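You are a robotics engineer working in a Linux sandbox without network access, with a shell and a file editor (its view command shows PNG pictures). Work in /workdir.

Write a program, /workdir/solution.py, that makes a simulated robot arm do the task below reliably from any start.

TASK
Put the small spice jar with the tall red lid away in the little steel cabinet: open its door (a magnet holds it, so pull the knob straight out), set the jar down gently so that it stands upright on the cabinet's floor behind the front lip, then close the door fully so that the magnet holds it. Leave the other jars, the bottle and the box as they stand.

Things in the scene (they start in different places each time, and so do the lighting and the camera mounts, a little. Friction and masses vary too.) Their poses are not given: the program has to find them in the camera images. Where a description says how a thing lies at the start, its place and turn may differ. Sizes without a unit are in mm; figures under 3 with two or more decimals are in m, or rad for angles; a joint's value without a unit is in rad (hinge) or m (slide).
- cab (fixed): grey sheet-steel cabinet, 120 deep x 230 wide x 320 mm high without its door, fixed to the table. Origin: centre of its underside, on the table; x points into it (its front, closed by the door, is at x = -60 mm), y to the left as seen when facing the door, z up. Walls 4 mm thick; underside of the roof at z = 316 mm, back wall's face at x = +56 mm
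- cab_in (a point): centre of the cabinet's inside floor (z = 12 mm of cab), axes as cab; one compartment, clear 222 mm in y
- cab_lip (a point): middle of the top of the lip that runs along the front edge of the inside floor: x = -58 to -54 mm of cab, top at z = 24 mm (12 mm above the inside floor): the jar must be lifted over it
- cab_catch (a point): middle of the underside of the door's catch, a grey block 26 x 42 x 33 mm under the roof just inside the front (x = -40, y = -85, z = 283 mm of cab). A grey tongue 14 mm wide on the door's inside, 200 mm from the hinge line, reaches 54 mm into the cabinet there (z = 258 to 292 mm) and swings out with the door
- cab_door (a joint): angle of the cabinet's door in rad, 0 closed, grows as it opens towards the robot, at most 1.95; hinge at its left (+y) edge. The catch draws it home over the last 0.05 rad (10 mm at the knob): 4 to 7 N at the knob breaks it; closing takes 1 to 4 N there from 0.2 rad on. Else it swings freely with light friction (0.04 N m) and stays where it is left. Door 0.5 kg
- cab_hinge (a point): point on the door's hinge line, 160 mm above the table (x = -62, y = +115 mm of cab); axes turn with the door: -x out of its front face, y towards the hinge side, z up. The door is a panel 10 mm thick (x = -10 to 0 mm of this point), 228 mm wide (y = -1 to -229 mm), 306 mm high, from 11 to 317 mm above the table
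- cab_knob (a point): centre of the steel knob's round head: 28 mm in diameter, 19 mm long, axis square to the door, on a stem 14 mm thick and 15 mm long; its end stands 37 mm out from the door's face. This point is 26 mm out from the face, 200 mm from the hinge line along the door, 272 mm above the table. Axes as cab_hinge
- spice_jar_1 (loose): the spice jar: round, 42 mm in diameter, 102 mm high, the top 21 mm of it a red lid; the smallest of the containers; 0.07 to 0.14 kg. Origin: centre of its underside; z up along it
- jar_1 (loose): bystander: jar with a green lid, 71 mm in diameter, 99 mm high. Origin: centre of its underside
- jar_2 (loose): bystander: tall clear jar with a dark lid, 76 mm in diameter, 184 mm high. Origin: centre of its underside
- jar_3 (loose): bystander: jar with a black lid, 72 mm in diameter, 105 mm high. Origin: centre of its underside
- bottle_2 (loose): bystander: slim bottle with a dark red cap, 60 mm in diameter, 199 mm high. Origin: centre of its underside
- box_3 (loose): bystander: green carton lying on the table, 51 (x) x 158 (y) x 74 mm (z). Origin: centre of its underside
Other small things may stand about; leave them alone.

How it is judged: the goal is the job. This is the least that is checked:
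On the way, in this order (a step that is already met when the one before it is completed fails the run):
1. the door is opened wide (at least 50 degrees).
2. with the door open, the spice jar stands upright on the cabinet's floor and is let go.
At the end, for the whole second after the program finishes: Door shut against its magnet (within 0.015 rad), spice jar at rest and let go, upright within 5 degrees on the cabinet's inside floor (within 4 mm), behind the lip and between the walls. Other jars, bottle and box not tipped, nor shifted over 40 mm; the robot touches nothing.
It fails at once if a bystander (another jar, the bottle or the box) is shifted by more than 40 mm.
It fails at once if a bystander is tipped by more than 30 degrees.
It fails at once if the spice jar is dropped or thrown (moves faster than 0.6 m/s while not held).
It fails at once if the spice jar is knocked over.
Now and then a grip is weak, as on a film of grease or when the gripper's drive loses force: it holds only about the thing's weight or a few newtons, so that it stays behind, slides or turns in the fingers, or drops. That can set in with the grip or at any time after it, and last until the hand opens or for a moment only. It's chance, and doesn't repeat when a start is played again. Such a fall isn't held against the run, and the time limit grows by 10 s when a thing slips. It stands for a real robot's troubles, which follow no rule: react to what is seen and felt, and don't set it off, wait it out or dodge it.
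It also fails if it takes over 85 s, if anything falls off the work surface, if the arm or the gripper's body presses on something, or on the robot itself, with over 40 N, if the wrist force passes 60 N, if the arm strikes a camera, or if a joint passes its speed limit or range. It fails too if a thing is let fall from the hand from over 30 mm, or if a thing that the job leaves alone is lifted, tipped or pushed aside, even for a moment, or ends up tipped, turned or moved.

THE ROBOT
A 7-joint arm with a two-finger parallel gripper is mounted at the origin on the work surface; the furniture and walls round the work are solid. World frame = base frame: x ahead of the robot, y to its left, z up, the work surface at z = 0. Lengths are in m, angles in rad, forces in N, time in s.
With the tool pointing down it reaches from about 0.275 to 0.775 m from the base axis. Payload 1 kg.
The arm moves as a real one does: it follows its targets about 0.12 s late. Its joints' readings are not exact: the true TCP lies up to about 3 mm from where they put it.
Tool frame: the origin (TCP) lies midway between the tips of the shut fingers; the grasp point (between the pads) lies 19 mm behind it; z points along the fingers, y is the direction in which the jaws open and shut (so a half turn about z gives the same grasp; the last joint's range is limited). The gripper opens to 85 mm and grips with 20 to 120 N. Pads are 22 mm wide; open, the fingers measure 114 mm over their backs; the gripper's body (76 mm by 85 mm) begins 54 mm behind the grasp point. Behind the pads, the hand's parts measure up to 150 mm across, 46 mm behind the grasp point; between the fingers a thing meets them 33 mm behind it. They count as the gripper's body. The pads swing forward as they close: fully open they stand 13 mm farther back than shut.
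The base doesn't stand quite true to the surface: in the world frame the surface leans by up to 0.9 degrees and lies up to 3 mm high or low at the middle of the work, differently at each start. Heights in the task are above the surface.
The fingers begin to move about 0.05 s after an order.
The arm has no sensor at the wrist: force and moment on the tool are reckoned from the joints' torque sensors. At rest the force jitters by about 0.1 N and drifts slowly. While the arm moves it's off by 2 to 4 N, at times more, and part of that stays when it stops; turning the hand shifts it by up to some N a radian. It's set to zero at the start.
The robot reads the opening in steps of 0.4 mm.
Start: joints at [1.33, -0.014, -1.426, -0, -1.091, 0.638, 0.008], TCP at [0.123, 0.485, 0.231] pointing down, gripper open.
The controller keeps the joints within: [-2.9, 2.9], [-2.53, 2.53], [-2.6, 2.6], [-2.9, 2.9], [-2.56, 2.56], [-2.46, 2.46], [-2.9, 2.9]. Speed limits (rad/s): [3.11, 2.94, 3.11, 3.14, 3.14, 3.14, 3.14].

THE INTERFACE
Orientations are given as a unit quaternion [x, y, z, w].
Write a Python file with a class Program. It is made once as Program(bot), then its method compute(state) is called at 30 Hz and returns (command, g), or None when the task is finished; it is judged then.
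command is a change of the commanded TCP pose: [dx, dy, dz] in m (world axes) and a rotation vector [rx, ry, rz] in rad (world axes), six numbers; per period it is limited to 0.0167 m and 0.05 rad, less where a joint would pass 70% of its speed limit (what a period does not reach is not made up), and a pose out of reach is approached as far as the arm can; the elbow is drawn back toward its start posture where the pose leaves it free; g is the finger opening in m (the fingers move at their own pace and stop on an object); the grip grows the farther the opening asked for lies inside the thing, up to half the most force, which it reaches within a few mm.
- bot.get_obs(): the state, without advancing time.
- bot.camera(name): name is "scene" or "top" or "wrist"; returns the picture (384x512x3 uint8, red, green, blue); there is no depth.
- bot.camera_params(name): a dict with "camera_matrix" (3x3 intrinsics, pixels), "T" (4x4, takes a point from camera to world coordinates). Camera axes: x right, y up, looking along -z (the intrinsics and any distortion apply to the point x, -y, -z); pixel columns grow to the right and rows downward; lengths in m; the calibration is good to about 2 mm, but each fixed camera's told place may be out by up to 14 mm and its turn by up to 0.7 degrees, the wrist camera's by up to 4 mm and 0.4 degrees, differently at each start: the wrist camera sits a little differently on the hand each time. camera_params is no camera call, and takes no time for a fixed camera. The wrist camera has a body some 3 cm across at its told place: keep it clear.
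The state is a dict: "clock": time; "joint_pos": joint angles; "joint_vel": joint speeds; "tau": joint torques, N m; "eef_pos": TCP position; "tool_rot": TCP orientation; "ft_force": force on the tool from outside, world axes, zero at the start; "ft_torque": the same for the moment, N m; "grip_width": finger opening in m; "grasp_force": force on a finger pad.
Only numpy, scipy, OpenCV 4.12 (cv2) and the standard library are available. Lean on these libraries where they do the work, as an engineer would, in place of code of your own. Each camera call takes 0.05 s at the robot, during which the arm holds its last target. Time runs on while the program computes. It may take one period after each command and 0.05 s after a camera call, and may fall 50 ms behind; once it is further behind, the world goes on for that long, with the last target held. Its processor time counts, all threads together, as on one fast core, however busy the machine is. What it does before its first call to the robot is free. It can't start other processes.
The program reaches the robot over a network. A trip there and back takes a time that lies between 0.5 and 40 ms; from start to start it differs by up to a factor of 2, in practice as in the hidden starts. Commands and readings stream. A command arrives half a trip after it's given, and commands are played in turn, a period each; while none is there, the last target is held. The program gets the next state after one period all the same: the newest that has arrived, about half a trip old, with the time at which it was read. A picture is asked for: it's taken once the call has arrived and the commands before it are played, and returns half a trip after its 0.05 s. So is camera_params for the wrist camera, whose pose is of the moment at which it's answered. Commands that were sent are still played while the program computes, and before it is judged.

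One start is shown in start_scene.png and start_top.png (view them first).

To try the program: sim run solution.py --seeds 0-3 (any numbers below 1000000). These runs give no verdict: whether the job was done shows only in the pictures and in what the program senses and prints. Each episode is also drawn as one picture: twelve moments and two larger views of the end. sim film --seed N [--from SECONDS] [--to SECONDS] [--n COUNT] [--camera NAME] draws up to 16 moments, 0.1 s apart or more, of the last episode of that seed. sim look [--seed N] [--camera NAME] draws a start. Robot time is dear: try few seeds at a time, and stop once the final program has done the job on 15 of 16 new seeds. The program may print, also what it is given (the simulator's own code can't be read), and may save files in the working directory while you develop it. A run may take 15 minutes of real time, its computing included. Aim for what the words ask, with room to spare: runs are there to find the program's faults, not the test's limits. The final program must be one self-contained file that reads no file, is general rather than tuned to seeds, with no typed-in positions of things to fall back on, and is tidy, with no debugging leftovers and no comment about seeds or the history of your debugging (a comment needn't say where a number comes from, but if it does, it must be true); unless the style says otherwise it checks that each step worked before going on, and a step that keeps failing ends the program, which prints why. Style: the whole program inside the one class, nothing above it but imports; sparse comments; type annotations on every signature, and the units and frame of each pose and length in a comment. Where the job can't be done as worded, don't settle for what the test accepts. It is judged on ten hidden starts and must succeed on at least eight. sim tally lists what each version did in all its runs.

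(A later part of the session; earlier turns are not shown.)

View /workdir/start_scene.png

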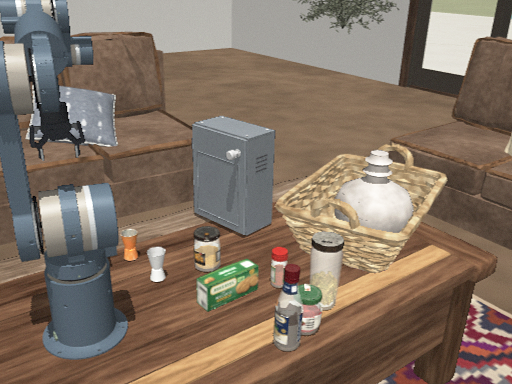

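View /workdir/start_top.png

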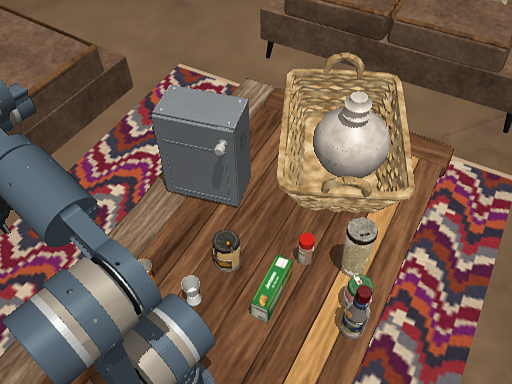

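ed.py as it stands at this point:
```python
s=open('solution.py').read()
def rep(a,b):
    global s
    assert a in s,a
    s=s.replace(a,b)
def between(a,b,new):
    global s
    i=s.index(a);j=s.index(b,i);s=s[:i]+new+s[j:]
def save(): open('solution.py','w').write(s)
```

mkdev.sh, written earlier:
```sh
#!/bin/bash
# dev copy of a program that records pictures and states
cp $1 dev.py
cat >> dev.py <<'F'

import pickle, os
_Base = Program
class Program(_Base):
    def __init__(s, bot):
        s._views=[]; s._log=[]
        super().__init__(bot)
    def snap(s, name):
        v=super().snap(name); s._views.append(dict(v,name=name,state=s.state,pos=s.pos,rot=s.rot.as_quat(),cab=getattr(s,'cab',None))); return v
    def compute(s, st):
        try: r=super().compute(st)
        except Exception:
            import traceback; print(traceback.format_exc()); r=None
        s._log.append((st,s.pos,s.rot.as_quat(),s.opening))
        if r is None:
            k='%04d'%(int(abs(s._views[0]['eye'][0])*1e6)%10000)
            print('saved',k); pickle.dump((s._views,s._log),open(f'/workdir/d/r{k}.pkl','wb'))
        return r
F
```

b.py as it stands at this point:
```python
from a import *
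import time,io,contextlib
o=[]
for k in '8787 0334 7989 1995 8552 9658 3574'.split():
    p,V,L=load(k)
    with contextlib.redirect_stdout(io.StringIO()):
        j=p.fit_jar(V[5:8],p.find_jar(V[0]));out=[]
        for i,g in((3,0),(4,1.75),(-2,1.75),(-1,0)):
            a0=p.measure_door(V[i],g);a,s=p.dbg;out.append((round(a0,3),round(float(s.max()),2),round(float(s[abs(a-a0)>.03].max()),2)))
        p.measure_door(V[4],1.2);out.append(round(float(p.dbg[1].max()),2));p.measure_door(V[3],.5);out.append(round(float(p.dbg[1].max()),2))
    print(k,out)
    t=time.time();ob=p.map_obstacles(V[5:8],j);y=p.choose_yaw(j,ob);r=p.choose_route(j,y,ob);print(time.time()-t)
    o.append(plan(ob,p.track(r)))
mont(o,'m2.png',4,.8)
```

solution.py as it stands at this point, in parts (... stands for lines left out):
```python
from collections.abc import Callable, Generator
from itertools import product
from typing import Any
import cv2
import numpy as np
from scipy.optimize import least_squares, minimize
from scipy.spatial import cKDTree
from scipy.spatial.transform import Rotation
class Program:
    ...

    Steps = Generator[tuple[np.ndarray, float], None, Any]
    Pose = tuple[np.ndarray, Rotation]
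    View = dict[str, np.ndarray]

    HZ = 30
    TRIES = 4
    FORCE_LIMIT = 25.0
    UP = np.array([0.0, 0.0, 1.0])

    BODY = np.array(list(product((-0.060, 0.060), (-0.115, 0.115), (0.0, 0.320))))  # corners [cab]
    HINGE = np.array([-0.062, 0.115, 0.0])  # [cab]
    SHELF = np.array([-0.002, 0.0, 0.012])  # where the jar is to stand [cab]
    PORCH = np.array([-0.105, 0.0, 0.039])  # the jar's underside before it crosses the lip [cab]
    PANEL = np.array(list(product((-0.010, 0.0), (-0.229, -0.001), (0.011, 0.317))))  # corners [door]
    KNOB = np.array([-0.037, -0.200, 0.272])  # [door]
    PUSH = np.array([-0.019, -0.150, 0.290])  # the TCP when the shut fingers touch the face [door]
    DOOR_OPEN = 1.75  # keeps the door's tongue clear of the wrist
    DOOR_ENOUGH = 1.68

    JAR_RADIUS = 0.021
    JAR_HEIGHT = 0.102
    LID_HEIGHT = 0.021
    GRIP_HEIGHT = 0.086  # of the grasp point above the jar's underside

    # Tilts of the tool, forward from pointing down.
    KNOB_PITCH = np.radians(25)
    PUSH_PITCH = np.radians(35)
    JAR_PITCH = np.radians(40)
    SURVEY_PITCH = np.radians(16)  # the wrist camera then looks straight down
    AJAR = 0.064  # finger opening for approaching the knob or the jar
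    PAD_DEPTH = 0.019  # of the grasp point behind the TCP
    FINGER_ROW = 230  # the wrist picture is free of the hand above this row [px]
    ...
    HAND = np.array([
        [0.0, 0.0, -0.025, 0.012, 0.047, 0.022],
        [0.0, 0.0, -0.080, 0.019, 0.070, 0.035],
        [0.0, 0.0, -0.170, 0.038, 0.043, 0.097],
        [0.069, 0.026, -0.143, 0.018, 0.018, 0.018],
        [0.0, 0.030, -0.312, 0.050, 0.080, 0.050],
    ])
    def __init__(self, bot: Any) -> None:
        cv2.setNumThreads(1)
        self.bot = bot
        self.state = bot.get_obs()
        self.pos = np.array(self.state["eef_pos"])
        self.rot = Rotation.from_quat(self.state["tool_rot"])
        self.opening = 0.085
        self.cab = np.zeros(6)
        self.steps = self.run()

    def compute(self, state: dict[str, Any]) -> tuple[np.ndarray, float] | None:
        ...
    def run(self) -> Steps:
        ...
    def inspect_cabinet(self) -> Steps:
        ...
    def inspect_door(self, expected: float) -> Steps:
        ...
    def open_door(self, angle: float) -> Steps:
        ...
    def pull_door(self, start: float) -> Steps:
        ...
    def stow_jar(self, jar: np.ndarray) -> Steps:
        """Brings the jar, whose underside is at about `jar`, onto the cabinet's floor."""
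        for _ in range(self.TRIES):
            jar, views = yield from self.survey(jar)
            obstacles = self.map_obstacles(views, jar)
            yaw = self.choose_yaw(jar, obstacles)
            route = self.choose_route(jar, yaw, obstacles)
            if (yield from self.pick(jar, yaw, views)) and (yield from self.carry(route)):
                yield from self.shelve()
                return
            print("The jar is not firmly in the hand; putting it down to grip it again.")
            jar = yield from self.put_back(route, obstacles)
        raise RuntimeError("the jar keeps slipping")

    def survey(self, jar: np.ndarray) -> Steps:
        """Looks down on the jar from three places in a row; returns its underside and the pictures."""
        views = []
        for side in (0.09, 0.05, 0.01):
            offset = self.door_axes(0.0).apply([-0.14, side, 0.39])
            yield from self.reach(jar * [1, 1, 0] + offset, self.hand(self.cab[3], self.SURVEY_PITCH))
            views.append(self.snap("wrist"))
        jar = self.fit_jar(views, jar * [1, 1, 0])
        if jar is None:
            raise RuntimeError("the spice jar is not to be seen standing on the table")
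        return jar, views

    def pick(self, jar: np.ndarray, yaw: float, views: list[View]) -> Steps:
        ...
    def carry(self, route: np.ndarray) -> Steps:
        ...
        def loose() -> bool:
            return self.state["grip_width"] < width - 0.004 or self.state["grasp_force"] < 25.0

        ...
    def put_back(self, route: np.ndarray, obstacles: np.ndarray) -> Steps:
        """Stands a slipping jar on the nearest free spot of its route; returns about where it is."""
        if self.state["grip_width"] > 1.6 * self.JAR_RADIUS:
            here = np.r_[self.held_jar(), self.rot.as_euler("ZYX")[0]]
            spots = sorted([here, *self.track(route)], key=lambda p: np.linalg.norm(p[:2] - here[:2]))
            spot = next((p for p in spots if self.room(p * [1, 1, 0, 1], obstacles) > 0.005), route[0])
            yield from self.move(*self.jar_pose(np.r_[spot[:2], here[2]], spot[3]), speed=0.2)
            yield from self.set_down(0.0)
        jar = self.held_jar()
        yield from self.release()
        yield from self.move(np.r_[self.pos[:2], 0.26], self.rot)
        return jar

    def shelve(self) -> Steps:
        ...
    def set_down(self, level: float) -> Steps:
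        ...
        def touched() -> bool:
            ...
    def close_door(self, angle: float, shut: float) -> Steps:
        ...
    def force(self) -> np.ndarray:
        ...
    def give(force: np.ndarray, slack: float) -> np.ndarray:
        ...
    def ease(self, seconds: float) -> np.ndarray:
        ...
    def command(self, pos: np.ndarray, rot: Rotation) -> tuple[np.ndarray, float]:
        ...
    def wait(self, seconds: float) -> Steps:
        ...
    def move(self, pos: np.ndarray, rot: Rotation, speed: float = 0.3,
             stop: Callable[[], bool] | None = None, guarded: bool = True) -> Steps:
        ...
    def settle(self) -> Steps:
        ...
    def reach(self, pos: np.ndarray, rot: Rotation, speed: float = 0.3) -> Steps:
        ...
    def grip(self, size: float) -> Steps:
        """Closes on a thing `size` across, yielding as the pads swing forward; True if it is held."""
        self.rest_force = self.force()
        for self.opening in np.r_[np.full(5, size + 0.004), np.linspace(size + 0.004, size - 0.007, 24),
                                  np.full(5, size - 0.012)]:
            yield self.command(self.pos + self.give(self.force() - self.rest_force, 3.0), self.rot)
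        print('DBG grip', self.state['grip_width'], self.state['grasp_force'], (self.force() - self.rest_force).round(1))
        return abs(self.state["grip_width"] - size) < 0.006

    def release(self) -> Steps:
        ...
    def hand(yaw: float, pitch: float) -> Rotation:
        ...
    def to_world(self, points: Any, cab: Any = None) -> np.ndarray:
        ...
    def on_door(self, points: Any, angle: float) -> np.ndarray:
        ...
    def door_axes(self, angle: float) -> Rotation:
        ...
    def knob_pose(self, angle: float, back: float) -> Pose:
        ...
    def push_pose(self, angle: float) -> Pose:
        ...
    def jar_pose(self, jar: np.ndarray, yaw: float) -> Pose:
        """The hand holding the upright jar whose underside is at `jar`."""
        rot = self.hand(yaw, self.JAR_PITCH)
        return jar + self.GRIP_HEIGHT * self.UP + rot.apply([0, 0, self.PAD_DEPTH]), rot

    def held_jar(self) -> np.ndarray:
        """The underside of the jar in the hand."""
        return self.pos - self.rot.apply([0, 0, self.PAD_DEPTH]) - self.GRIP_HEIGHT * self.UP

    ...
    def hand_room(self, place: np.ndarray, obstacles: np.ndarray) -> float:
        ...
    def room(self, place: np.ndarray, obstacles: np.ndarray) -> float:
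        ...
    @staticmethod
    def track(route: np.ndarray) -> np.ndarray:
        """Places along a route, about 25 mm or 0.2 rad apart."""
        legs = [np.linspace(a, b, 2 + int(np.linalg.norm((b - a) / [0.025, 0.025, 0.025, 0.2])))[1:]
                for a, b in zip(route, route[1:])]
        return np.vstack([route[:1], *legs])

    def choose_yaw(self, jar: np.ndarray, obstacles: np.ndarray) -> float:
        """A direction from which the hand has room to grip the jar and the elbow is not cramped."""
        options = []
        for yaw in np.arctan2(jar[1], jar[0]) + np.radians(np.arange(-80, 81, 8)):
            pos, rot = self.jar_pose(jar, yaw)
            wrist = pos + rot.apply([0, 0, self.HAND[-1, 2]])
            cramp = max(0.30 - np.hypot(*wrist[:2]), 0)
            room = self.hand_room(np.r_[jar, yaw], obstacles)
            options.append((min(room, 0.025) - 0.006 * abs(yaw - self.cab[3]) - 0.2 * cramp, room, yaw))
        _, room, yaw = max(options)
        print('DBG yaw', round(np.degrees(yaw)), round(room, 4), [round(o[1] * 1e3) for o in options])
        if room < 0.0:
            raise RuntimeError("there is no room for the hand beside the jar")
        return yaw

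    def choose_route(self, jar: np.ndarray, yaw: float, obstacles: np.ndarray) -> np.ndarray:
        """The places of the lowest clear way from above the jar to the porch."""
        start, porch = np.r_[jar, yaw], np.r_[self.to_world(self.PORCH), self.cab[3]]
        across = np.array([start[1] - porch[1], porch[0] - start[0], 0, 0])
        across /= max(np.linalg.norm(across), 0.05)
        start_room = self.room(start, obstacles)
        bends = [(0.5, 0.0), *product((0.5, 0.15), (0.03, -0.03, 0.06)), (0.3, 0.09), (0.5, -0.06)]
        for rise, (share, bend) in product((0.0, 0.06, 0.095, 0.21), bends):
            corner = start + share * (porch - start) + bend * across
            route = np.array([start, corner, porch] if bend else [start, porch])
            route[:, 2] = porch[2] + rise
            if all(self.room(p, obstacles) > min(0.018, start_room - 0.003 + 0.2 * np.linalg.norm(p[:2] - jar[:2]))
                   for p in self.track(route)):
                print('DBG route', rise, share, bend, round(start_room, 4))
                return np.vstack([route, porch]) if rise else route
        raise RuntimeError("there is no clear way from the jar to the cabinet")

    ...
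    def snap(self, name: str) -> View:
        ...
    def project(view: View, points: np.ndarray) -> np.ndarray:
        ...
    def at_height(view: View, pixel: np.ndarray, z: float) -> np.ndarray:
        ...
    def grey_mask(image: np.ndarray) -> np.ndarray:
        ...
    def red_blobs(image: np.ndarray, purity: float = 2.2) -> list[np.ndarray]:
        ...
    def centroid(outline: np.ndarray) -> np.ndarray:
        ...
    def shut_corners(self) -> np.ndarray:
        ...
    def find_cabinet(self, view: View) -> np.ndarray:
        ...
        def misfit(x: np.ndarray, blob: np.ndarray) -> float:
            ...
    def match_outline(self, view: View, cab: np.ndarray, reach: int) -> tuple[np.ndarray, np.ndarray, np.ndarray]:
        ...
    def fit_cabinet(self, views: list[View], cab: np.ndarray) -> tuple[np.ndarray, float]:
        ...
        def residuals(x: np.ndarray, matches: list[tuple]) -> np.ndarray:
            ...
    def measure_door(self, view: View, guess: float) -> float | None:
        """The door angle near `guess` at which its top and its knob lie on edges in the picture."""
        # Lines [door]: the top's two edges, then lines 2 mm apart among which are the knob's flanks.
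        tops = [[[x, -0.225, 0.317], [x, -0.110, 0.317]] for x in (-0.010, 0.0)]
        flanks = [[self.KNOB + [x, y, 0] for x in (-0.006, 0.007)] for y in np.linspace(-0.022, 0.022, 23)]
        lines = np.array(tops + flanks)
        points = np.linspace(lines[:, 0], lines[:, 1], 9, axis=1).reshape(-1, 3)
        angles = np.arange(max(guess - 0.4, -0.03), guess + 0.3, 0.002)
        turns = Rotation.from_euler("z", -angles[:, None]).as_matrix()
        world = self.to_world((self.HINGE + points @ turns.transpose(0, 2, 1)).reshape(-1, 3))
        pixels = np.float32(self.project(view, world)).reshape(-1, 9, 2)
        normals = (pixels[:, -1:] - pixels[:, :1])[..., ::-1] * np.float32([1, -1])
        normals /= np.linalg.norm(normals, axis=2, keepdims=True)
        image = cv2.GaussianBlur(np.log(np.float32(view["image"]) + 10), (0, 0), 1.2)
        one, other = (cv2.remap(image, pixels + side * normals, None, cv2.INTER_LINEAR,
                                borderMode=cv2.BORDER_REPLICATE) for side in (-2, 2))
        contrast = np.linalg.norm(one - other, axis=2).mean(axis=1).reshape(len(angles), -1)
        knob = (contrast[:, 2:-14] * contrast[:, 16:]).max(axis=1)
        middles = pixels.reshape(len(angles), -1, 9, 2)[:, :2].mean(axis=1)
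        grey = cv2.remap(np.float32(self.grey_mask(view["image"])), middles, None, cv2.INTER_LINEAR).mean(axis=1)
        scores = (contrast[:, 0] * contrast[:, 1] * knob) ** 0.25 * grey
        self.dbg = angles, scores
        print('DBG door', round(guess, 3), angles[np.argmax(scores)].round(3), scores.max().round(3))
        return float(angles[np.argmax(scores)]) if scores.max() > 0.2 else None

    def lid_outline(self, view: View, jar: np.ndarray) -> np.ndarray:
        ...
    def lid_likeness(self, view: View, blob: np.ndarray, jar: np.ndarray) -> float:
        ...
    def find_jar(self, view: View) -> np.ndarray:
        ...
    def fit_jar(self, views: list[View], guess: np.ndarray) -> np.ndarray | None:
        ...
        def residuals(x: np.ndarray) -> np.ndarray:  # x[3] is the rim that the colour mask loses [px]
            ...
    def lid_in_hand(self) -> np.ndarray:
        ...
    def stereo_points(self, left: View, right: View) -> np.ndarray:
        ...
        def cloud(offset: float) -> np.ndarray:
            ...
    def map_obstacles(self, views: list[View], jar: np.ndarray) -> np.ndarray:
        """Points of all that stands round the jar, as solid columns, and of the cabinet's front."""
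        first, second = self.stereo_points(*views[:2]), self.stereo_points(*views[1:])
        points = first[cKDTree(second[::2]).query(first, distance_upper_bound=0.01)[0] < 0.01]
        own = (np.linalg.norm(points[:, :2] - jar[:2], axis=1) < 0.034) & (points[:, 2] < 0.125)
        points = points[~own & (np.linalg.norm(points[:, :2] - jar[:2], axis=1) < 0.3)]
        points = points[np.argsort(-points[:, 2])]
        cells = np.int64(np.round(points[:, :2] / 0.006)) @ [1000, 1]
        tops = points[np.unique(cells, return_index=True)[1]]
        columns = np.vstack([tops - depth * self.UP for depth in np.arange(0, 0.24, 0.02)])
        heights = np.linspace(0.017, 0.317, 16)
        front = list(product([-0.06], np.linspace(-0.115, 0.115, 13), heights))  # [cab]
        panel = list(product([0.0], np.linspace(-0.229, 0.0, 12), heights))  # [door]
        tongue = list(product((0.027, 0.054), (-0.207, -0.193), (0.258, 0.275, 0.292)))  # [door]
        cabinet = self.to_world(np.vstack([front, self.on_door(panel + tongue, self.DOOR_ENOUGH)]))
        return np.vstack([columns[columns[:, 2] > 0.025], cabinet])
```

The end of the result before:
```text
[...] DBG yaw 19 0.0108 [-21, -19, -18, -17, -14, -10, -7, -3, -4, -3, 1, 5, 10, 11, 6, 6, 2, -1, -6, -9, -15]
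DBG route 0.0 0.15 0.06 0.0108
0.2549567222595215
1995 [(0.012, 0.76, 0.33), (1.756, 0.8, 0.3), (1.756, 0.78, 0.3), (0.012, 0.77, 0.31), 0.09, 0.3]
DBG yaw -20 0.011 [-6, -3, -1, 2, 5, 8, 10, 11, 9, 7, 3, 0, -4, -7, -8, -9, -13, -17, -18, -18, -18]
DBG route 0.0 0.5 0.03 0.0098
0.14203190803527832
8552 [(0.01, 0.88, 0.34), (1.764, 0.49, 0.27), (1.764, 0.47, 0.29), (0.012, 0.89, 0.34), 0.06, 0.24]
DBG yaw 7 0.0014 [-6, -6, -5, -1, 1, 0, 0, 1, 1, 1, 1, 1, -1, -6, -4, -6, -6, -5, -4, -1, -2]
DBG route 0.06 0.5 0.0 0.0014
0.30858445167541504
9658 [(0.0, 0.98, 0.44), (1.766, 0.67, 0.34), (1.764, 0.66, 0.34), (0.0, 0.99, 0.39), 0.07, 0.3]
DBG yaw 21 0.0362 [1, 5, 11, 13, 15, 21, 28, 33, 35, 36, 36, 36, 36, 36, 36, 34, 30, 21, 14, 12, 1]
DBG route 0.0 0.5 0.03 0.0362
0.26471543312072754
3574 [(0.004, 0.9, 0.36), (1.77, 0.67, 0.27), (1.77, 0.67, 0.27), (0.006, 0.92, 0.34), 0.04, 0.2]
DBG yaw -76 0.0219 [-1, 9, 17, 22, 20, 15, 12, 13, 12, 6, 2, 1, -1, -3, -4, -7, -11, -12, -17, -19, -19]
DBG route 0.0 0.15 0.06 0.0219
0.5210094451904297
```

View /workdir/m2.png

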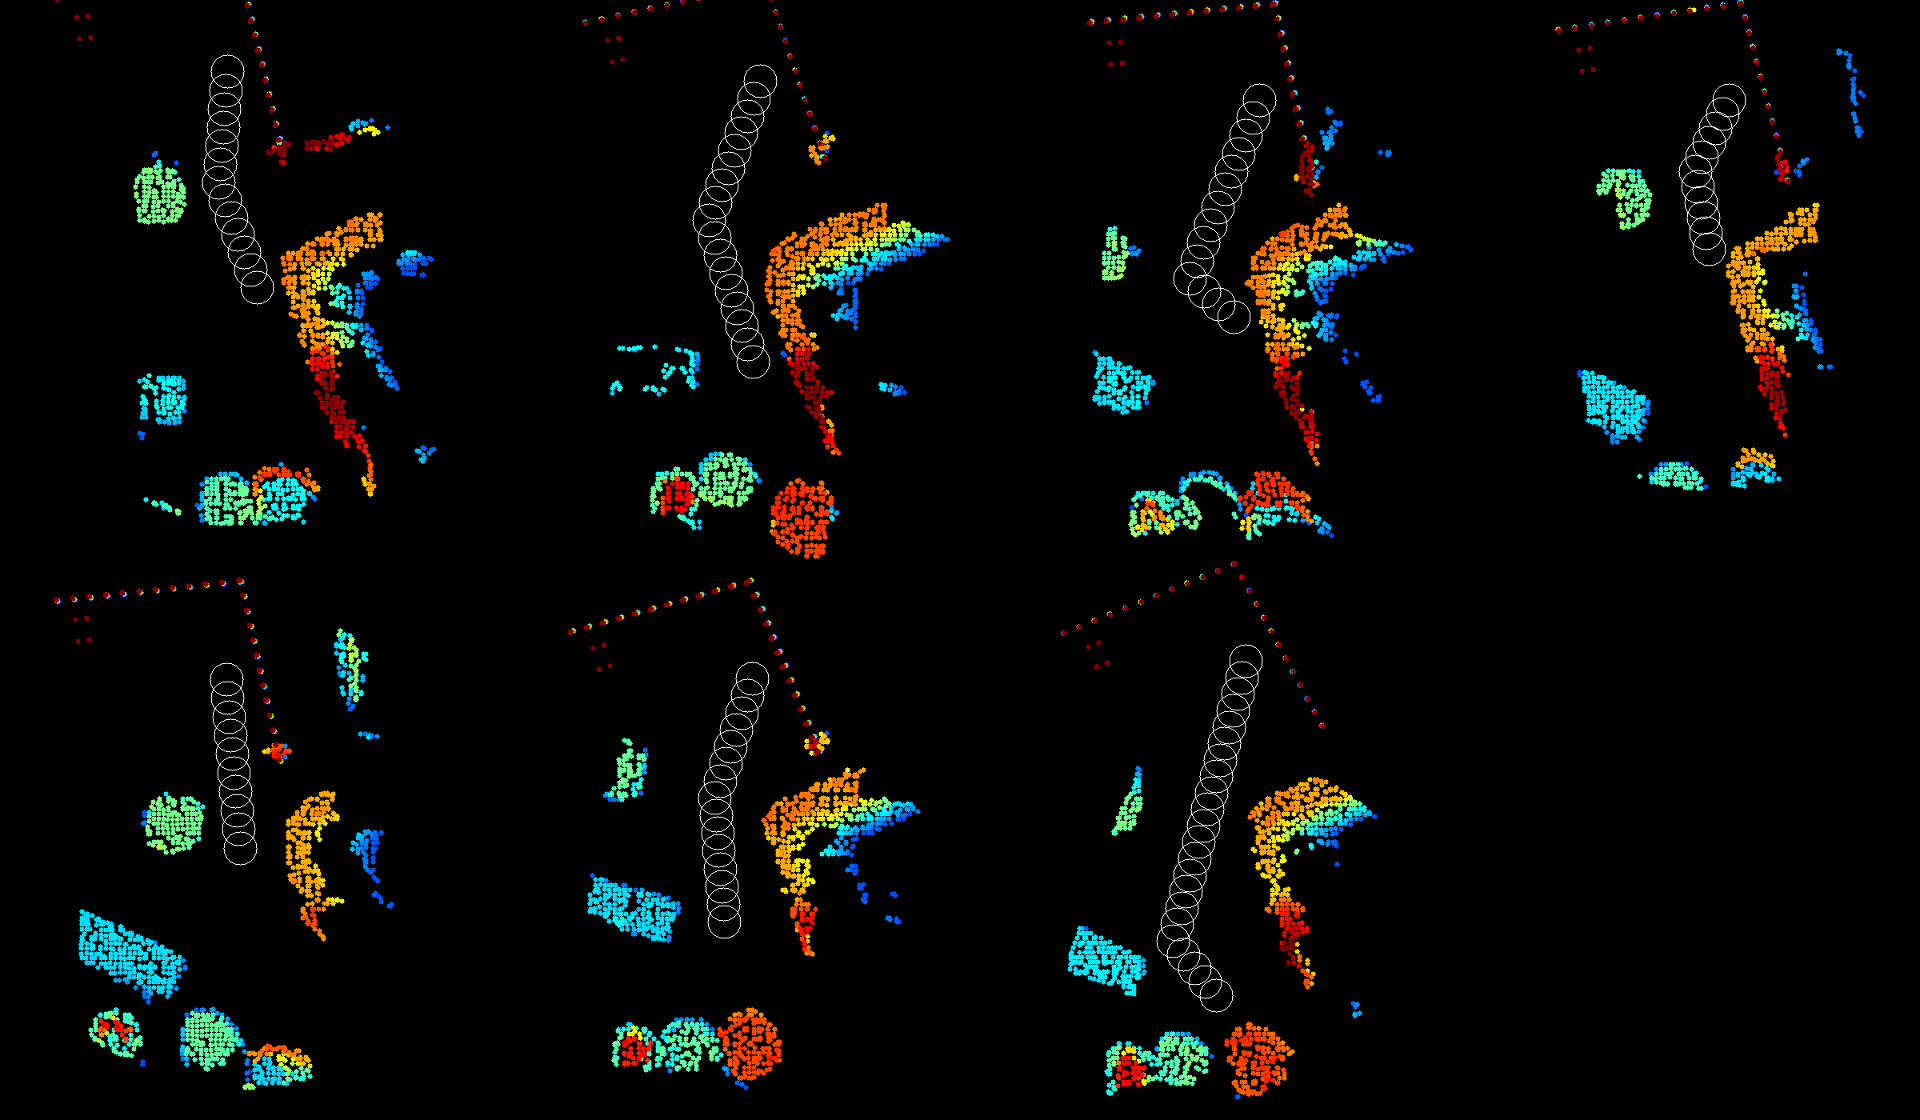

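```bash
cd /workdir; python3 - <<'E'
from ed import *
rep("np.linalg.norm(one - other, axis=2).mean(axis=1)","np.median(np.linalg.norm(one - other, axis=2), axis=1)")
rep("scores.max() > 0.2","scores.max() > 0.18")
rep("    GRIP_HEIGHT = 0.086  # of the grasp point above the jar's underside","    GRIP_HEIGHTS = (0.086, 0.095)  # of the grasp point above the jar's underside: usual, and in tight spots")
rep("self.GRIP_HEIGHT * ","self.grip_height * ")
rep("        self.cab = np.zeros(6)\n","        self.cab = np.zeros(6)\n        self.grip_height = self.GRIP_HEIGHTS[0]\n        self.rest_force = np.zeros(3)\n")
between("    def choose_yaw","    def choose_route",'''    def choose_grip(self, jar: np.ndarray, obstacles: np.ndarray) -> tuple[float, float]:
        """A yaw and a grip height that leave room round the hand and do not cramp the elbow."""
        options = []
        for yaw, height in product(np.arctan2(jar[1], jar[0]) + np.radians(np.arange(-80, 81, 8)), self.GRIP_HEIGHTS):
            place = np.r_[jar + (height - self.grip_height) * self.UP, yaw]
            pos, rot = self.jar_pose(place[:3], yaw)
            wrist = pos + rot.apply([0, 0, self.HAND[-1, 2]])
            cramp = max(0.30 - np.hypot(*wrist[:2]), 0)
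            room = self.hand_room(place, obstacles)
            merit = min(room, 0.025) - 0.006 * abs(yaw - self.cab[3]) - 0.2 * cramp - 0.5 * height
            options.append((merit, room, yaw, height))
        _, room, yaw, height = max(options)
        print('DBG yaw', round(np.degrees(yaw)), round(room, 4), height)
        if room < 0.0:
            raise RuntimeError("there is no room for the hand beside the jar")
        return yaw, height

''')
rep("yaw = self.choose_yaw(jar, obstacles)","yaw, self.grip_height = self.choose_grip(jar, obstacles)")
save()
E
sed -i 's/y=p.choose_yaw(j,ob)/y,p.grip_height=p.choose_grip(j,ob)/' b.py; python3 b.py; ./mkdev.sh solution.py; sim run dev.py --seeds 11,20-24 | grep -v -e lidfit -e "DBG jar" | cut -c1-150
```

```text
8787 [(0.0, 1.04, 0.31), (1.762, 0.34, 0.16), (1.762, 0.35, 0.18), (0.002, 1.07, 0.35), 0.09, 0.15]
DBG yaw 7 0.0171 0.086
DBG route 0.0 0.5 0.03 0.0126
0.40833282470703125
0334 [(-0.002, 1.28, 0.23), (1.766, 1.03, 0.27), (1.764, 1.1, 0.3), (0.0, 1.33, 0.52), 0.07, 0.16]
DBG yaw 21 0.0206 0.086
DBG route 0.0 0.5 0.06 0.0174
0.419844388961792
7989 [(0.004, 1.22, 0.55), (1.756, 1.17, 0.23), (1.756, 1.14, 0.2), (0.004, 1.19, 0.51), 0.04, 0.28]
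DBG yaw 19 0.0108 0.086
DBG route 0.0 0.15 0.06 0.0108
0.3328895568847656
1995 [(0.01, 0.79, 0.33), (1.754, 0.85, 0.19), (1.754, 0.82, 0.22), (0.012, 0.83, 0.33), 0.09, 0.19]
DBG yaw -20 0.011 0.086
DBG route 0.0 0.5 0.03 0.0098
0.253079891204834
8552 [(0.008, 0.89, 0.27), (1.764, 0.49, 0.16), (1.76, 0.48, 0.18), (0.012, 0.89, 0.25), 0.06, 0.15]
DBG yaw 7 0.0096 0.095
DBG route 0.06 0.5 0.0 0.0096
0.18440461158752441
9658 [(0.0, 1.05, 0.47), (1.77, 0.76, 0.2), (1.774, 0.75, 0.18), (0.0, 1.05, 0.41), 0.07, 0.19]
DBG yaw 21 0.0362 0.086
DBG route 0.0 0.5 0.03 0.0362
0.29984354972839355
3574 [(0.004, 0.92, 0.34), (1.772, 0.71, 0.21), (1.774, 0.7, 0.22), (0.006, 0.97, 0.3), 0.04, 0.14]
DBG yaw -76 0.0219 0.086
DBG route 0.0 0.15 0.06 0.0219
0.40561795234680176
seed 11: ran (55.72 s, 0.28 s of it while the program computed)
  peaks (forces smoothed over 0.04 s; joint_speed as a share of its limit): {'wrist_N': 21.82, 'joint_speed': 0.52}
  printed:
    DBG cab [0.5579 0.2223 0.     0.2415 0.     0.    ] [ 0.5851  0.2225 -0.0058  0.2127 -0.0092 -0.0096] 0.9095477386934674
    DBG door 0.0 0.006 0.845
    DBG grip 0.026136 59.51706807129085 [ 6.4  2.1 -9.6]
    DBG door 1.75 1.762 0.474
    DBG yaw 7 0.0106 0.095
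    DBG route 0.21 0.5 0.0 0.0106
    DBG grip 0.04158 1.9452211819589138 [-0.4  0.2  0. ]
    The jar is not firmly in the hand; putting it down to grip it again.
    DBG down -0.0122 [-0.3 -1.4 -0.5]
    DBG yaw 6 0.0083 0.095
    DBG route 0.0 0.5 0.0 0.0083
    DBG grip 0.039996 60.04027605056763 [-1.3  0.9  5.9]
    DBG hand [204.9 263.4  91.8] [204.9 263.4  91.8] 0.039996 60.31781315803528
    DBG hand [204.9 263.4  91.8] [204.8 263.3  92.1] 0.039996 60.34155249595642
    DBG hand [204.9 263.4  91.8] [204.9 264.2  91.1] 0.039996 60.419265031814575
    DBG down 0.0016 [-1.  -1.1  3.9]
    DBG placed [ 0.0001  0.001  -0.0004]
    DBG door 1.75 1.764 0.479
    DBG push -0.0340000000000001 [-10.5  -1.2   6.3]
    DBG door 0.0 0.008 0.869
    Done: the jar stands in the cabinet and the door is shut.
    saved 8552
seed 20: ran (47.83 s, 0.11 s of it while the program computed)
  peaks (forces smoothed over 0.04 s; joint_speed as a share of its limit): {'wrist_N': 21.53, 'joint_speed': 0.6}
  printed:
    DBG cab [0.5918 0.2444 0.     0.3741 0.     0.    ] [ 0.5986  0.2496  0.0014  0.3598 -0.0114 -0.0133] 0.9711538461538461
    DBG door 0.0 0.0 0.37
    DBG grip 0.026136 58.91698861028999 [-1.7 -4.9 -2.9]
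    DBG door 1.75 1.754 0.688
    DBG yaw 74 0.0209 0.086
    DBG route 0.095 0.5 0.0 0.0132
    DBG grip 0.040392 59.850380498101 [ 0.7 -1.6  3.5]
    DBG hand [197.1 259.6 102.6] [197.1 259.5 102.5] 0.040392 60.37540214136243
    DBG hand [197.1 259.6 102.6] [196.9 259.6 102.6] 0.040392 60.39899896422867
    DBG hand [197.1 259.6 102.6] [196.7 259.6 102.2] 0.040392 60.47580379410647
    DBG hand [197.1 259.6 102.6] [196.8 259.6 102.5] 0.040392 60.51104405487422
    DBG down -0.0059 [-1.  -2.   4.7]
    DBG placed [-0.0019  0.0003 -0.0004]
    DBG door 1.75 1.756 0.697
    DBG push -0.040000000000000105 [-8.8 -0.8 10. ]
    DBG door 0.0 0.002 0.373
    Done: the jar stands in the cabinet and the door is shut.
    saved 8914
seed 21: ran (46.29 s, 0.11 s of it while the program computed)
  peaks (forces smoothed over 0.04 s; joint_speed as a share of its limit): {'wrist_N': 20.6, 'joint_speed': 0.45}
  printed:
    DBG cab [0.668  0.3085 0.     0.2296 0.     0.    ] [ 6.385e-01  2.856e-01  3.000e-04  2.328e-01 -7.400e-03  2.800e-03] 0.9411764705882353
    DBG door 0.0 0.0 1.363
    DBG grip 0.026136 58.98950977250934 [-1.9  6.  -3.3]
    DBG door 1.75 1.762 1.119
    DBG yaw 16 0.0325 0.086
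    DBG route 0.0 0.5 0.0 0.0325
    DBG grip 0.040392 60.116373896598816 [ 0.2 -1.2  1.8]
    DBG hand [195.9 261.8 101.2] [195.8 261.8 101.2] 0.040392 60.36109685897827
    DBG hand [195.9 261.8 101.2] [195.9 261.8 101.3] 0.040392 60.38725733757019
    DBG hand [195.9 261.8 101.2] [195.8 262.2 100.5] 0.040392 60.47270894050598
    DBG down -0.0038 [ 0.4 -0.   3.6]
    DBG placed [-0.0013  0.0006 -0.0005]
    DBG door 1.75 1.764 1.12
    DBG push -0.02200000000000009 [-9.9  0.3  5.6]
    DBG door 0.0 0.002 1.342
    Done: the jar stands in the cabinet and the door is shut.
    saved 8697
seed 22: ran (46.88 s, 0.15 s of it while the program computed)
  peaks (forces smoothed over 0.04 s; joint_speed as a share of its limit): {'wrist_N': 23.42, 'joint_speed': 0.67}
  printed:
    DBG cab [0.6519 0.2317 0.     0.3942 0.     0.    ] [ 0.6533  0.2371 -0.0038  0.4039 -0.0034 -0.0071] 0.9617021276595744
    DBG door 0.0 0.008 1.238
    DBG grip 0.026136 60.00162757001817 [  5.1   3.5 -10.1]
    DBG door 1.75 1.752 0.915
    DBG yaw 19 0.0239 0.086
    DBG route 0.06 0.5 0.0 0.0239
    DBG grip 0.040392 60.342499560210854 [-0.3  0.1 -0.7]
    DBG hand [198.7 263.7  99.6] [198.7 263.7  99.5] 0.040392 60.35479349666275
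    DBG hand [198.7 263.7  99.6] [198.7 263.4  99.6] 0.040392 60.36409908905625
    DBG hand [198.7 263.7  99.6] [198.6 264.1  99.2] 0.040392 60.39102616603486
    DBG hand [198.7 263.7  99.6] [198.7 264.   99.1] 0.040392 60.38650503382087
    DBG down -0.0011 [ 0.1 -0.1  3.7]
    DBG placed [-0.001   0.0012 -0.0005]
    DBG door 1.75 1.754 0.905
    DBG push -0.019000000000000086 [-7.5 -0.4  6.7]
    DBG door 0.0 0.01 1.261
    Done: the jar stands in the cabinet and the door is shut.
    saved 9711
seed 23: ran (48.34 s, 0.14 s of it while the program computed)
  peaks (forces smoothed over 0.04 s; joint_speed as a share of its limit): {'wrist_N': 24.07, 'joint_speed': 0.57}
  printed:
    DBG cab [0.6633 0.281  0.     0.2441 0.     0.    ] [ 0.6514  0.2931  0.0033  0.2363 -0.0086 -0.0046] 0.9490740740740741
    DBG door 0.0 -0.004 0.907
    DBG grip 0.026136 59.10059608519077 [-0.4  6.5 -4.2]
    DBG door 1.75 1.762 0.327
    DBG yaw 15 0.0308 0.086
    DBG route 0.0 0.15 0.06 0.0139
    DBG grip 0.039996 60.33375263214111 [ 0.7 -0.1 -0.9]
    DBG hand [197.7 261.  103.4] [197.7 261.  103.5] 0.039996 60.360528230667114
    DBG hand [197.7 261.  103.4] [197.7 261.  103.6] 0.039996 60.374661684036255
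    DBG hand [197.7 261.  103.4] [197.7 260.9 103.5] 0.039996 60.40233135223389
    DBG hand [197.7 261.  103.4] [197.9 261.9 102.5] 0.039996 60.44477105140686
    DBG down -0.0044 [ 0.5 -1.4  4.2]
    DBG placed [-0.0014 -0.0004 -0.0004]
    DBG door 1.75 1.778 0.38
    DBG push -0.04600000000000011 [-11.9  -1.5   3.6]
    DBG door 0.0 0.0 0.894
    Done: the jar stands in the cabinet and the door is shut.
    saved 8846
seed 24: ran (47.16 s, 0.14 s of it while the program computed)
  peaks (forces smoothed over 0.04 s; joint_speed as a share of its limit): {'wrist_N': 22.75, 'joint_speed': 0.61}
  printed:
    DBG cab [0.613  0.3154 0.     0.353  0.     0.    ] [ 0.6297  0.3019  0.0073  0.3614  0.0163 -0.0153] 0.8888888888888888
    DBG door 0.0 0.004 1.492
    DBG grip 0.026136 59.17950234375894 [ 3.5 -4.2 -5.8]
    DBG door 1.75 1.75 1.403
    DBG yaw 66 0.0167 0.086
    DBG route 0.06 0.5 0.0 0.0142
    DBG grip 0.040392 59.649454951286316 [ 2.7 -2.4  6.2]
    DBG hand [188.1 262.8  95.7] [188.  262.7  95.6] 0.040392 60.38706064224243
    DBG hand [188.1 262.8  95.7] [188.  262.8  95.8] 0.040392 60.41126847267151
    DBG hand [188.1 262.8  95.7] [188.1 263.1  95.1] 0.040392 60.523141622543335
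    DBG hand [188.1 262.8  95.7] [188.1 263.2  95.2] 0.040392 60.55568218231201
    DBG down -0.0005 [ 0.  -2.3  4.5]
    DBG placed [-0.0023 -0.0002 -0.0005]
    DBG door 1.75 1.75 1.399
    DBG push -0.004000000000000073 [-8.1 -0.4  4.9]
    DBG door 0.0 0.002 1.532
    Done: the jar stands in the cabinet and the door is shut.
    saved 1094
seed 11 drawn, picture: /workdir/pics/film_27_11.png
seed 20 drawn, picture: /workdir/pics/film_27_20.png
seed 21 drawn, picture: /workdir/pics/film_27_21.png
seed 22 drawn, picture: /workdir/pics/film_27_22.png
seed 23 drawn, picture: /workdir/pics/film_27_23.png
seed 24 drawn, picture: /workdir/pics/film_27_24.png
6 run
```

```bash
cd /workdir; sed -i "s/'8787 0334 7989 1995 8552 9658 3574'/sys.argv[1]/; 1a import sys" b.py; sed -i 's/    o.append(plan(ob,p.track(r)))/    o.append(np.vstack([plan(ob,p.track(r)),cv2.resize(V[6]["image"][...,::-1],(600,450))]))/; s/4,.8)/4,.8)/' b.py; python3 b.py "8552 8914 9711 1094"
```

View /workdir/m2.png

```text
8552 [(0.006, 0.84, 0.3), (1.762, 0.47, 0.16), (1.764, 0.48, 0.16), (0.008, 0.87, 0.24), 0.06, 0.15]
DBG yaw 7 0.0106 0.095
DBG route 0.21 0.5 0.0 0.0106
0.4404933452606201
8914 [(0.0, 0.37, 0.23), (1.754, 0.69, 0.13), (1.756, 0.7, 0.13), (0.002, 0.37, 0.22), 0.05, 0.18]
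DBG yaw 74 0.0209 0.086
DBG route 0.095 0.5 0.0 0.0132
0.43779921531677246
9711 [(0.008, 1.24, 0.48), (1.752, 0.91, 0.27), (1.754, 0.9, 0.25), (0.01, 1.26, 0.45), 0.08, 0.22]
DBG yaw 19 0.0239 0.086
DBG route 0.06 0.5 0.0 0.0239
0.3731520175933838
1094 [(0.004, 1.49, 0.57), (1.75, 1.4, 0.16), (1.75, 1.4, 0.15), (0.002, 1.53, 0.43), 0.08, 0.15]
DBG yaw 66 0.0167 0.086
DBG route 0.06 0.5 0.0 0.0142
0.2885129451751709
```

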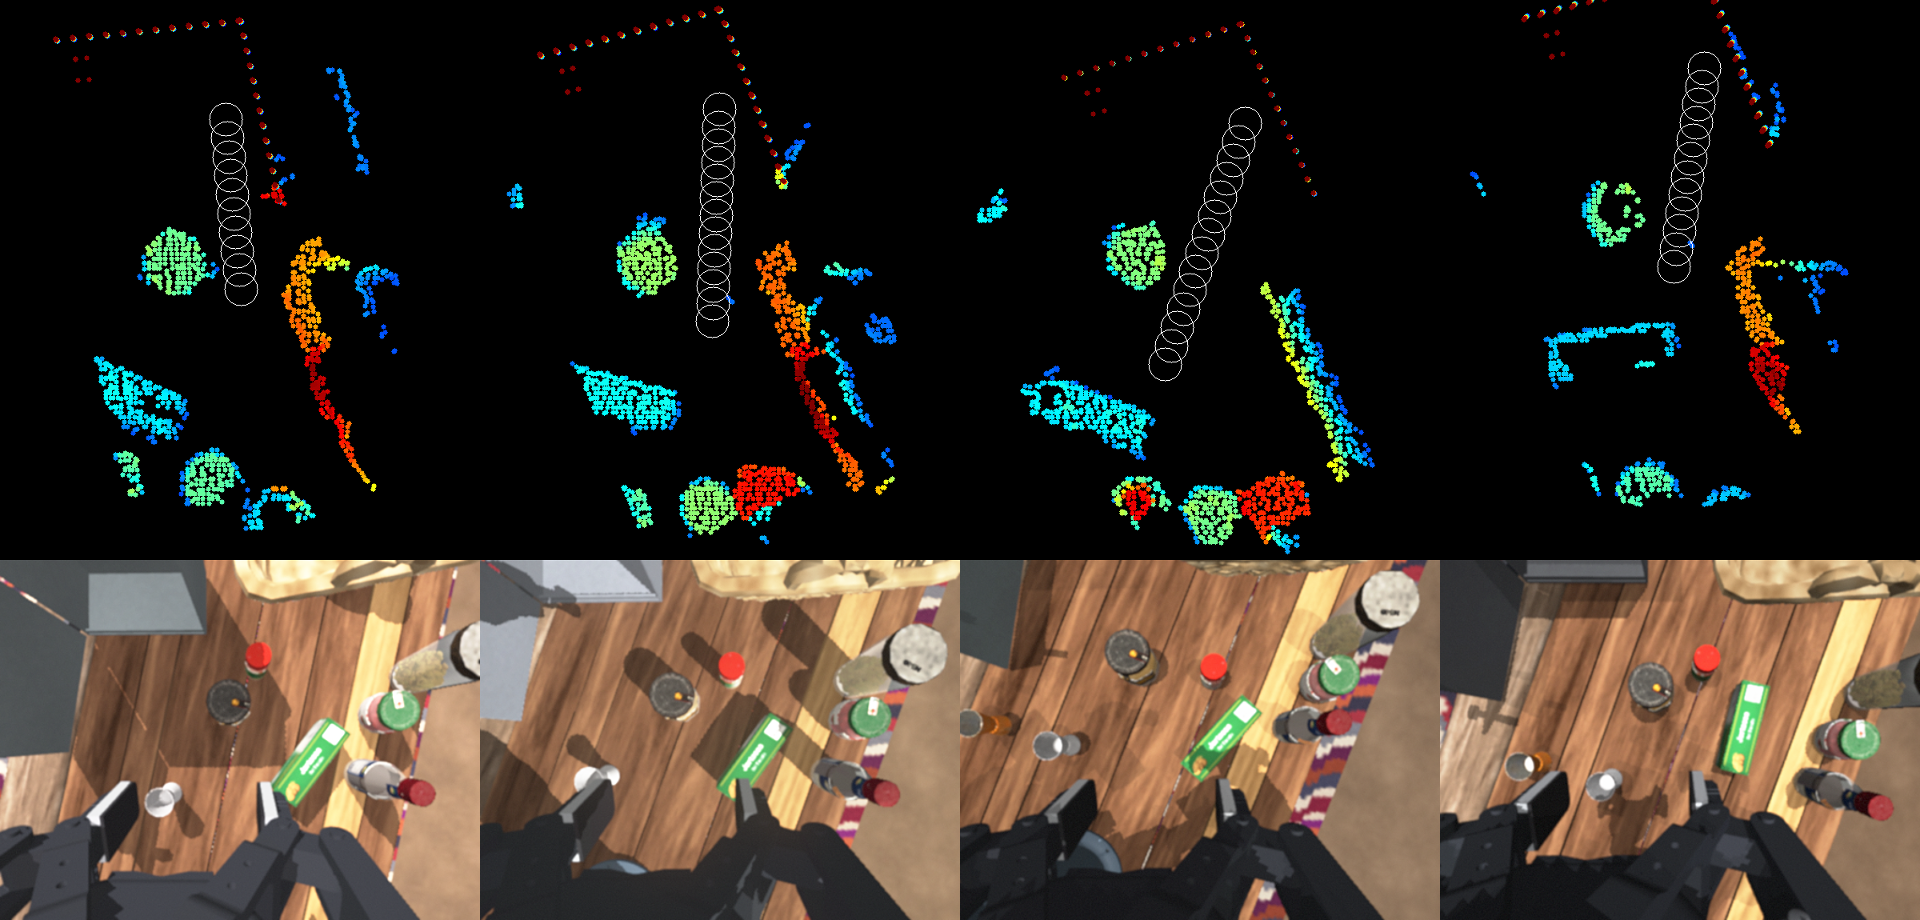

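```bash
cd /workdir; python3 - <<'E'
from ed import *
rep("""        own = (np.linalg.norm(points[:, :2] - jar[:2], axis=1) < 0.034) & (points[:, 2] < 0.125)
        points = points[~own & (np.linalg.norm(points[:, :2] - jar[:2], axis=1) < 0.3)]
""","""        distance = np.linalg.norm(points[:, :2] - jar[:2], axis=1)
        own = (distance < np.where(points[:, 2] < 0.062, 0.055, 0.034)) & (points[:, 2] < 0.125)  # with its fringe
        points = points[~own & (distance < 0.35)]
""")
rep("[-0.14, side, 0.39]","[-0.13, side, 0.39]")
rep("bends = [(0.5, 0.0), *product((0.5, 0.15), (0.03, -0.03, 0.06)), (0.3, 0.09), (0.5, -0.06)]",
    "bends = [(0.5, 0.0)] + [(share, bend) for bend in (0.015, -0.015, 0.035, -0.035, 0.06) for share in (0.5, 0.15)]")
rep("(0.0, 0.06, 0.095, 0.21)","(0.0, 0.055, 0.1, 0.21)")
rep("min(0.018, start_room","min(0.014, start_room")
rep("""return abs(self.state["grip_width"] - size) < 0.006""","""return abs(self.state["grip_width"] - size) < 0.006 and self.state["grasp_force"] > self.FIRM""")
rep("""self.state["grasp_force"] < 25.0""","""self.state["grasp_force"] < self.FIRM""")
rep("    FORCE_LIMIT = 25.0\n","    FORCE_LIMIT = 25.0\n    FIRM = 25.0  # least pad force of a sound grip\n")
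rep("""        if self.state["grip_width"] > 1.6 * self.JAR_RADIUS:
""","""        if self.state["grip_width"] > 1.6 * self.JAR_RADIUS and self.held_jar()[2] > 0.008:
""")
save()
E
python3 b.py "8552 8914 9711 1094 8787 0334 7989 1995 9658 3574 8697 8846" | grep -v '\['; ./mkdev.sh solution.py; cat >> dev.py <<'E'

_Rec = Program
class Program(_Rec):
    hold=0; did=(); tc=0
    def pull_door(s,a):
        for i,c in enumerate(super().pull_door(a)):
            if i==55 and 'k' not in s.did: s.did+=('k',); s.hold=9; s.w=0.034; print('INJECT knob',s.state['clock'])
            yield c
        return s._r
    def pull_door(s,a):
        g=super().pull_door(a); i=0
        while True:
            try: c=next(g)
            except StopIteration as e: return e.value
            i+=1
            if i==55 and 'k' not in s.did: s.did+=('k',); s.hold=9; s.w=0.034; print('INJECT knob',s.state['clock'])
            yield c
    def carry(s,route):
        s.tc=s.state['clock']; s.p0=s.pos.copy()
        return (yield from super().carry(route))
    def compute(s,st):
        r=super().compute(st)
        if s.tc and 'j' not in s.did and np.linalg.norm((s.pos-s.p0)[:2])>0.07: s.did+=('j',); s.hold=8; s.w=0.044; print('INJECT jar',st['clock'])
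        if r is not None and s.hold>0: s.hold-=1; r=(r[0],s.w)
        return r
E
sim run dev.py --seeds 21,3 | grep -v -e "DBG jar" | cut -c1-150
```

```text
DBG yaw 7 0.0106 0.095
DBG route 0.0 0.5 0.0 0.0106
0.24564075469970703
DBG yaw 74 0.0209 0.086
DBG route 0.055 0.5 0.015 0.0209
0.341353178024292
DBG yaw 19 0.0239 0.086
DBG route 0.0 0.15 -0.035 0.0239
0.2122950553894043
DBG yaw 66 0.0167 0.086
DBG route 0.055 0.5 0.0 0.0167
0.16118097305297852
DBG yaw 7 0.0171 0.086
DBG route 0.0 0.5 0.0 0.0126
0.3911430835723877
DBG yaw 21 0.0206 0.086
DBG route 0.0 0.5 0.06 0.0206
0.40158867835998535
DBG yaw 19 0.0108 0.086
DBG route 0.0 0.15 0.06 0.0108
0.28137969970703125
DBG yaw -20 0.011 0.086
DBG route 0.0 0.5 0.0 0.0098
0.32334208488464355
DBG yaw 21 0.0362 0.086
DBG route 0.0 0.5 0.035 0.0362
0.42657017707824707
DBG yaw -76 0.0219 0.086
DBG route 0.0 0.5 0.06 0.0219
0.5053317546844482
DBG yaw 16 0.0325 0.086
DBG route 0.0 0.5 0.0 0.0325
0.30390501022338867
DBG yaw 15 0.0308 0.086
DBG route 0.0 0.5 0.015 0.0308
0.2670726776123047
seed 21: ran (35.08 s, 0.17 s of it while the program computed)
  peaks (forces smoothed over 0.04 s; joint_speed as a share of its limit): {'wrist_N': 20.44, 'joint_speed': 0.44}
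  printed:
    DBG cab [0.668  0.3085 0.     0.2296 0.     0.    ] [ 6.385e-01  2.856e-01  3.000e-04  2.328e-01 -7.400e-03  2.800e-03] 0.9411764705882353
    DBG door 0.0 0.0 1.363
    DBG grip 0.026136 58.98950977250934 [-1.9  6.  -3.3]
    INJECT knob 9.4167
    DBG door 1.75 1.68 1.088
    DBG lidfit [5.083e-01 2.200e-03 2.000e-04 5.309e-01] [ 0.06  0.08 -0.11] 0.39
    DBG yaw 16 0.0319 0.086
    DBG route 0.0 0.5 0.0 0.0319
    DBG lidfit [0.5059 0.0017 0.0019 0.5187] [ 0.12  0.12 -0.07 -0.14] 1.03
    DBG grip 0.040392 60.09097874164581 [ 0.3 -1.3  2. ]
    DBG hand [195.8 261.8 101.2] [195.8 261.8 101.2] 0.040392 60.360403060913086
    DBG hand [195.8 261.8 101.2] [195.9 261.8 101.3] 0.040392 60.387042760849
    INJECT jar 25.5833
    The jar is not firmly in the hand; putting it down to grip it again.
    DBG down -0.0122 [ 1.1 -1.5 -0.1]
    Stopped: the spice jar is not to be seen standing on the table.
    saved 8697
seed 3: ran (40.37 s, 0.09 s of it while the program computed)
  peaks (forces smoothed over 0.04 s; joint_speed as a share of its limit): {'wrist_N': 22.31, 'joint_speed': 0.64}
  printed:
    DBG cab [0.6345 0.2313 0.     0.3867 0.     0.    ] [ 0.6397  0.2406  0.0025  0.3771  0.004  -0.0204] 0.935064935064935
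    DBG door 0.0 -0.002 1.027
    DBG grip 0.026136 58.83185368962586 [-2.6 -7.1 -2.2]
    INJECT knob 9.725
    DBG door 0.611 0.451 0.941
    The door is only at 0.45 rad; gripping the knob again.
    DBG grip 0.026136 58.55923097580671 [-2.  -2.5  6.1]
    DBG door 1.75 1.752 0.821
    DBG lidfit [ 5.059e-01 -1.046e-01 -2.000e-04  9.824e-01] [-0.06 -0.01  0.14] 0.43
    DBG yaw 20 0.0228 0.086
    DBG route 0.0 0.5 0.035 0.0228
    DBG lidfit [ 5.048e-01 -1.062e-01 -1.000e-03  1.009e+00] [-0.13 -0.08  0.06  0.21] 0.95
    DBG grip 0.040392 59.60298287868085 [-1.5  1.   5.6]
    DBG hand [198.  261.2  99.9] [198.1 261.2  99.9] 0.039996 60.39084254037107
    DBG hand [198.  261.2  99.9] [198.2 261.2  99.9] 0.039996 60.39474903261521
    INJECT jar 30.9333
    The jar is not firmly in the hand; putting it down to grip it again.
    DBG down -0.0122 [-0.2  1.3 -0.1]
    DBG lidfit [ 0.3965 -0.3238  0.0061  3.9515] [ 0.59 -0.01 -0.33] 3.29
    Stopped: the spice jar is not to be seen standing on the table.
    saved 9658
seed 3 drawn, picture: /workdir/pics/film_29_3.png
seed 21 drawn, picture: /workdir/pics/film_29_21.png
2 run
```

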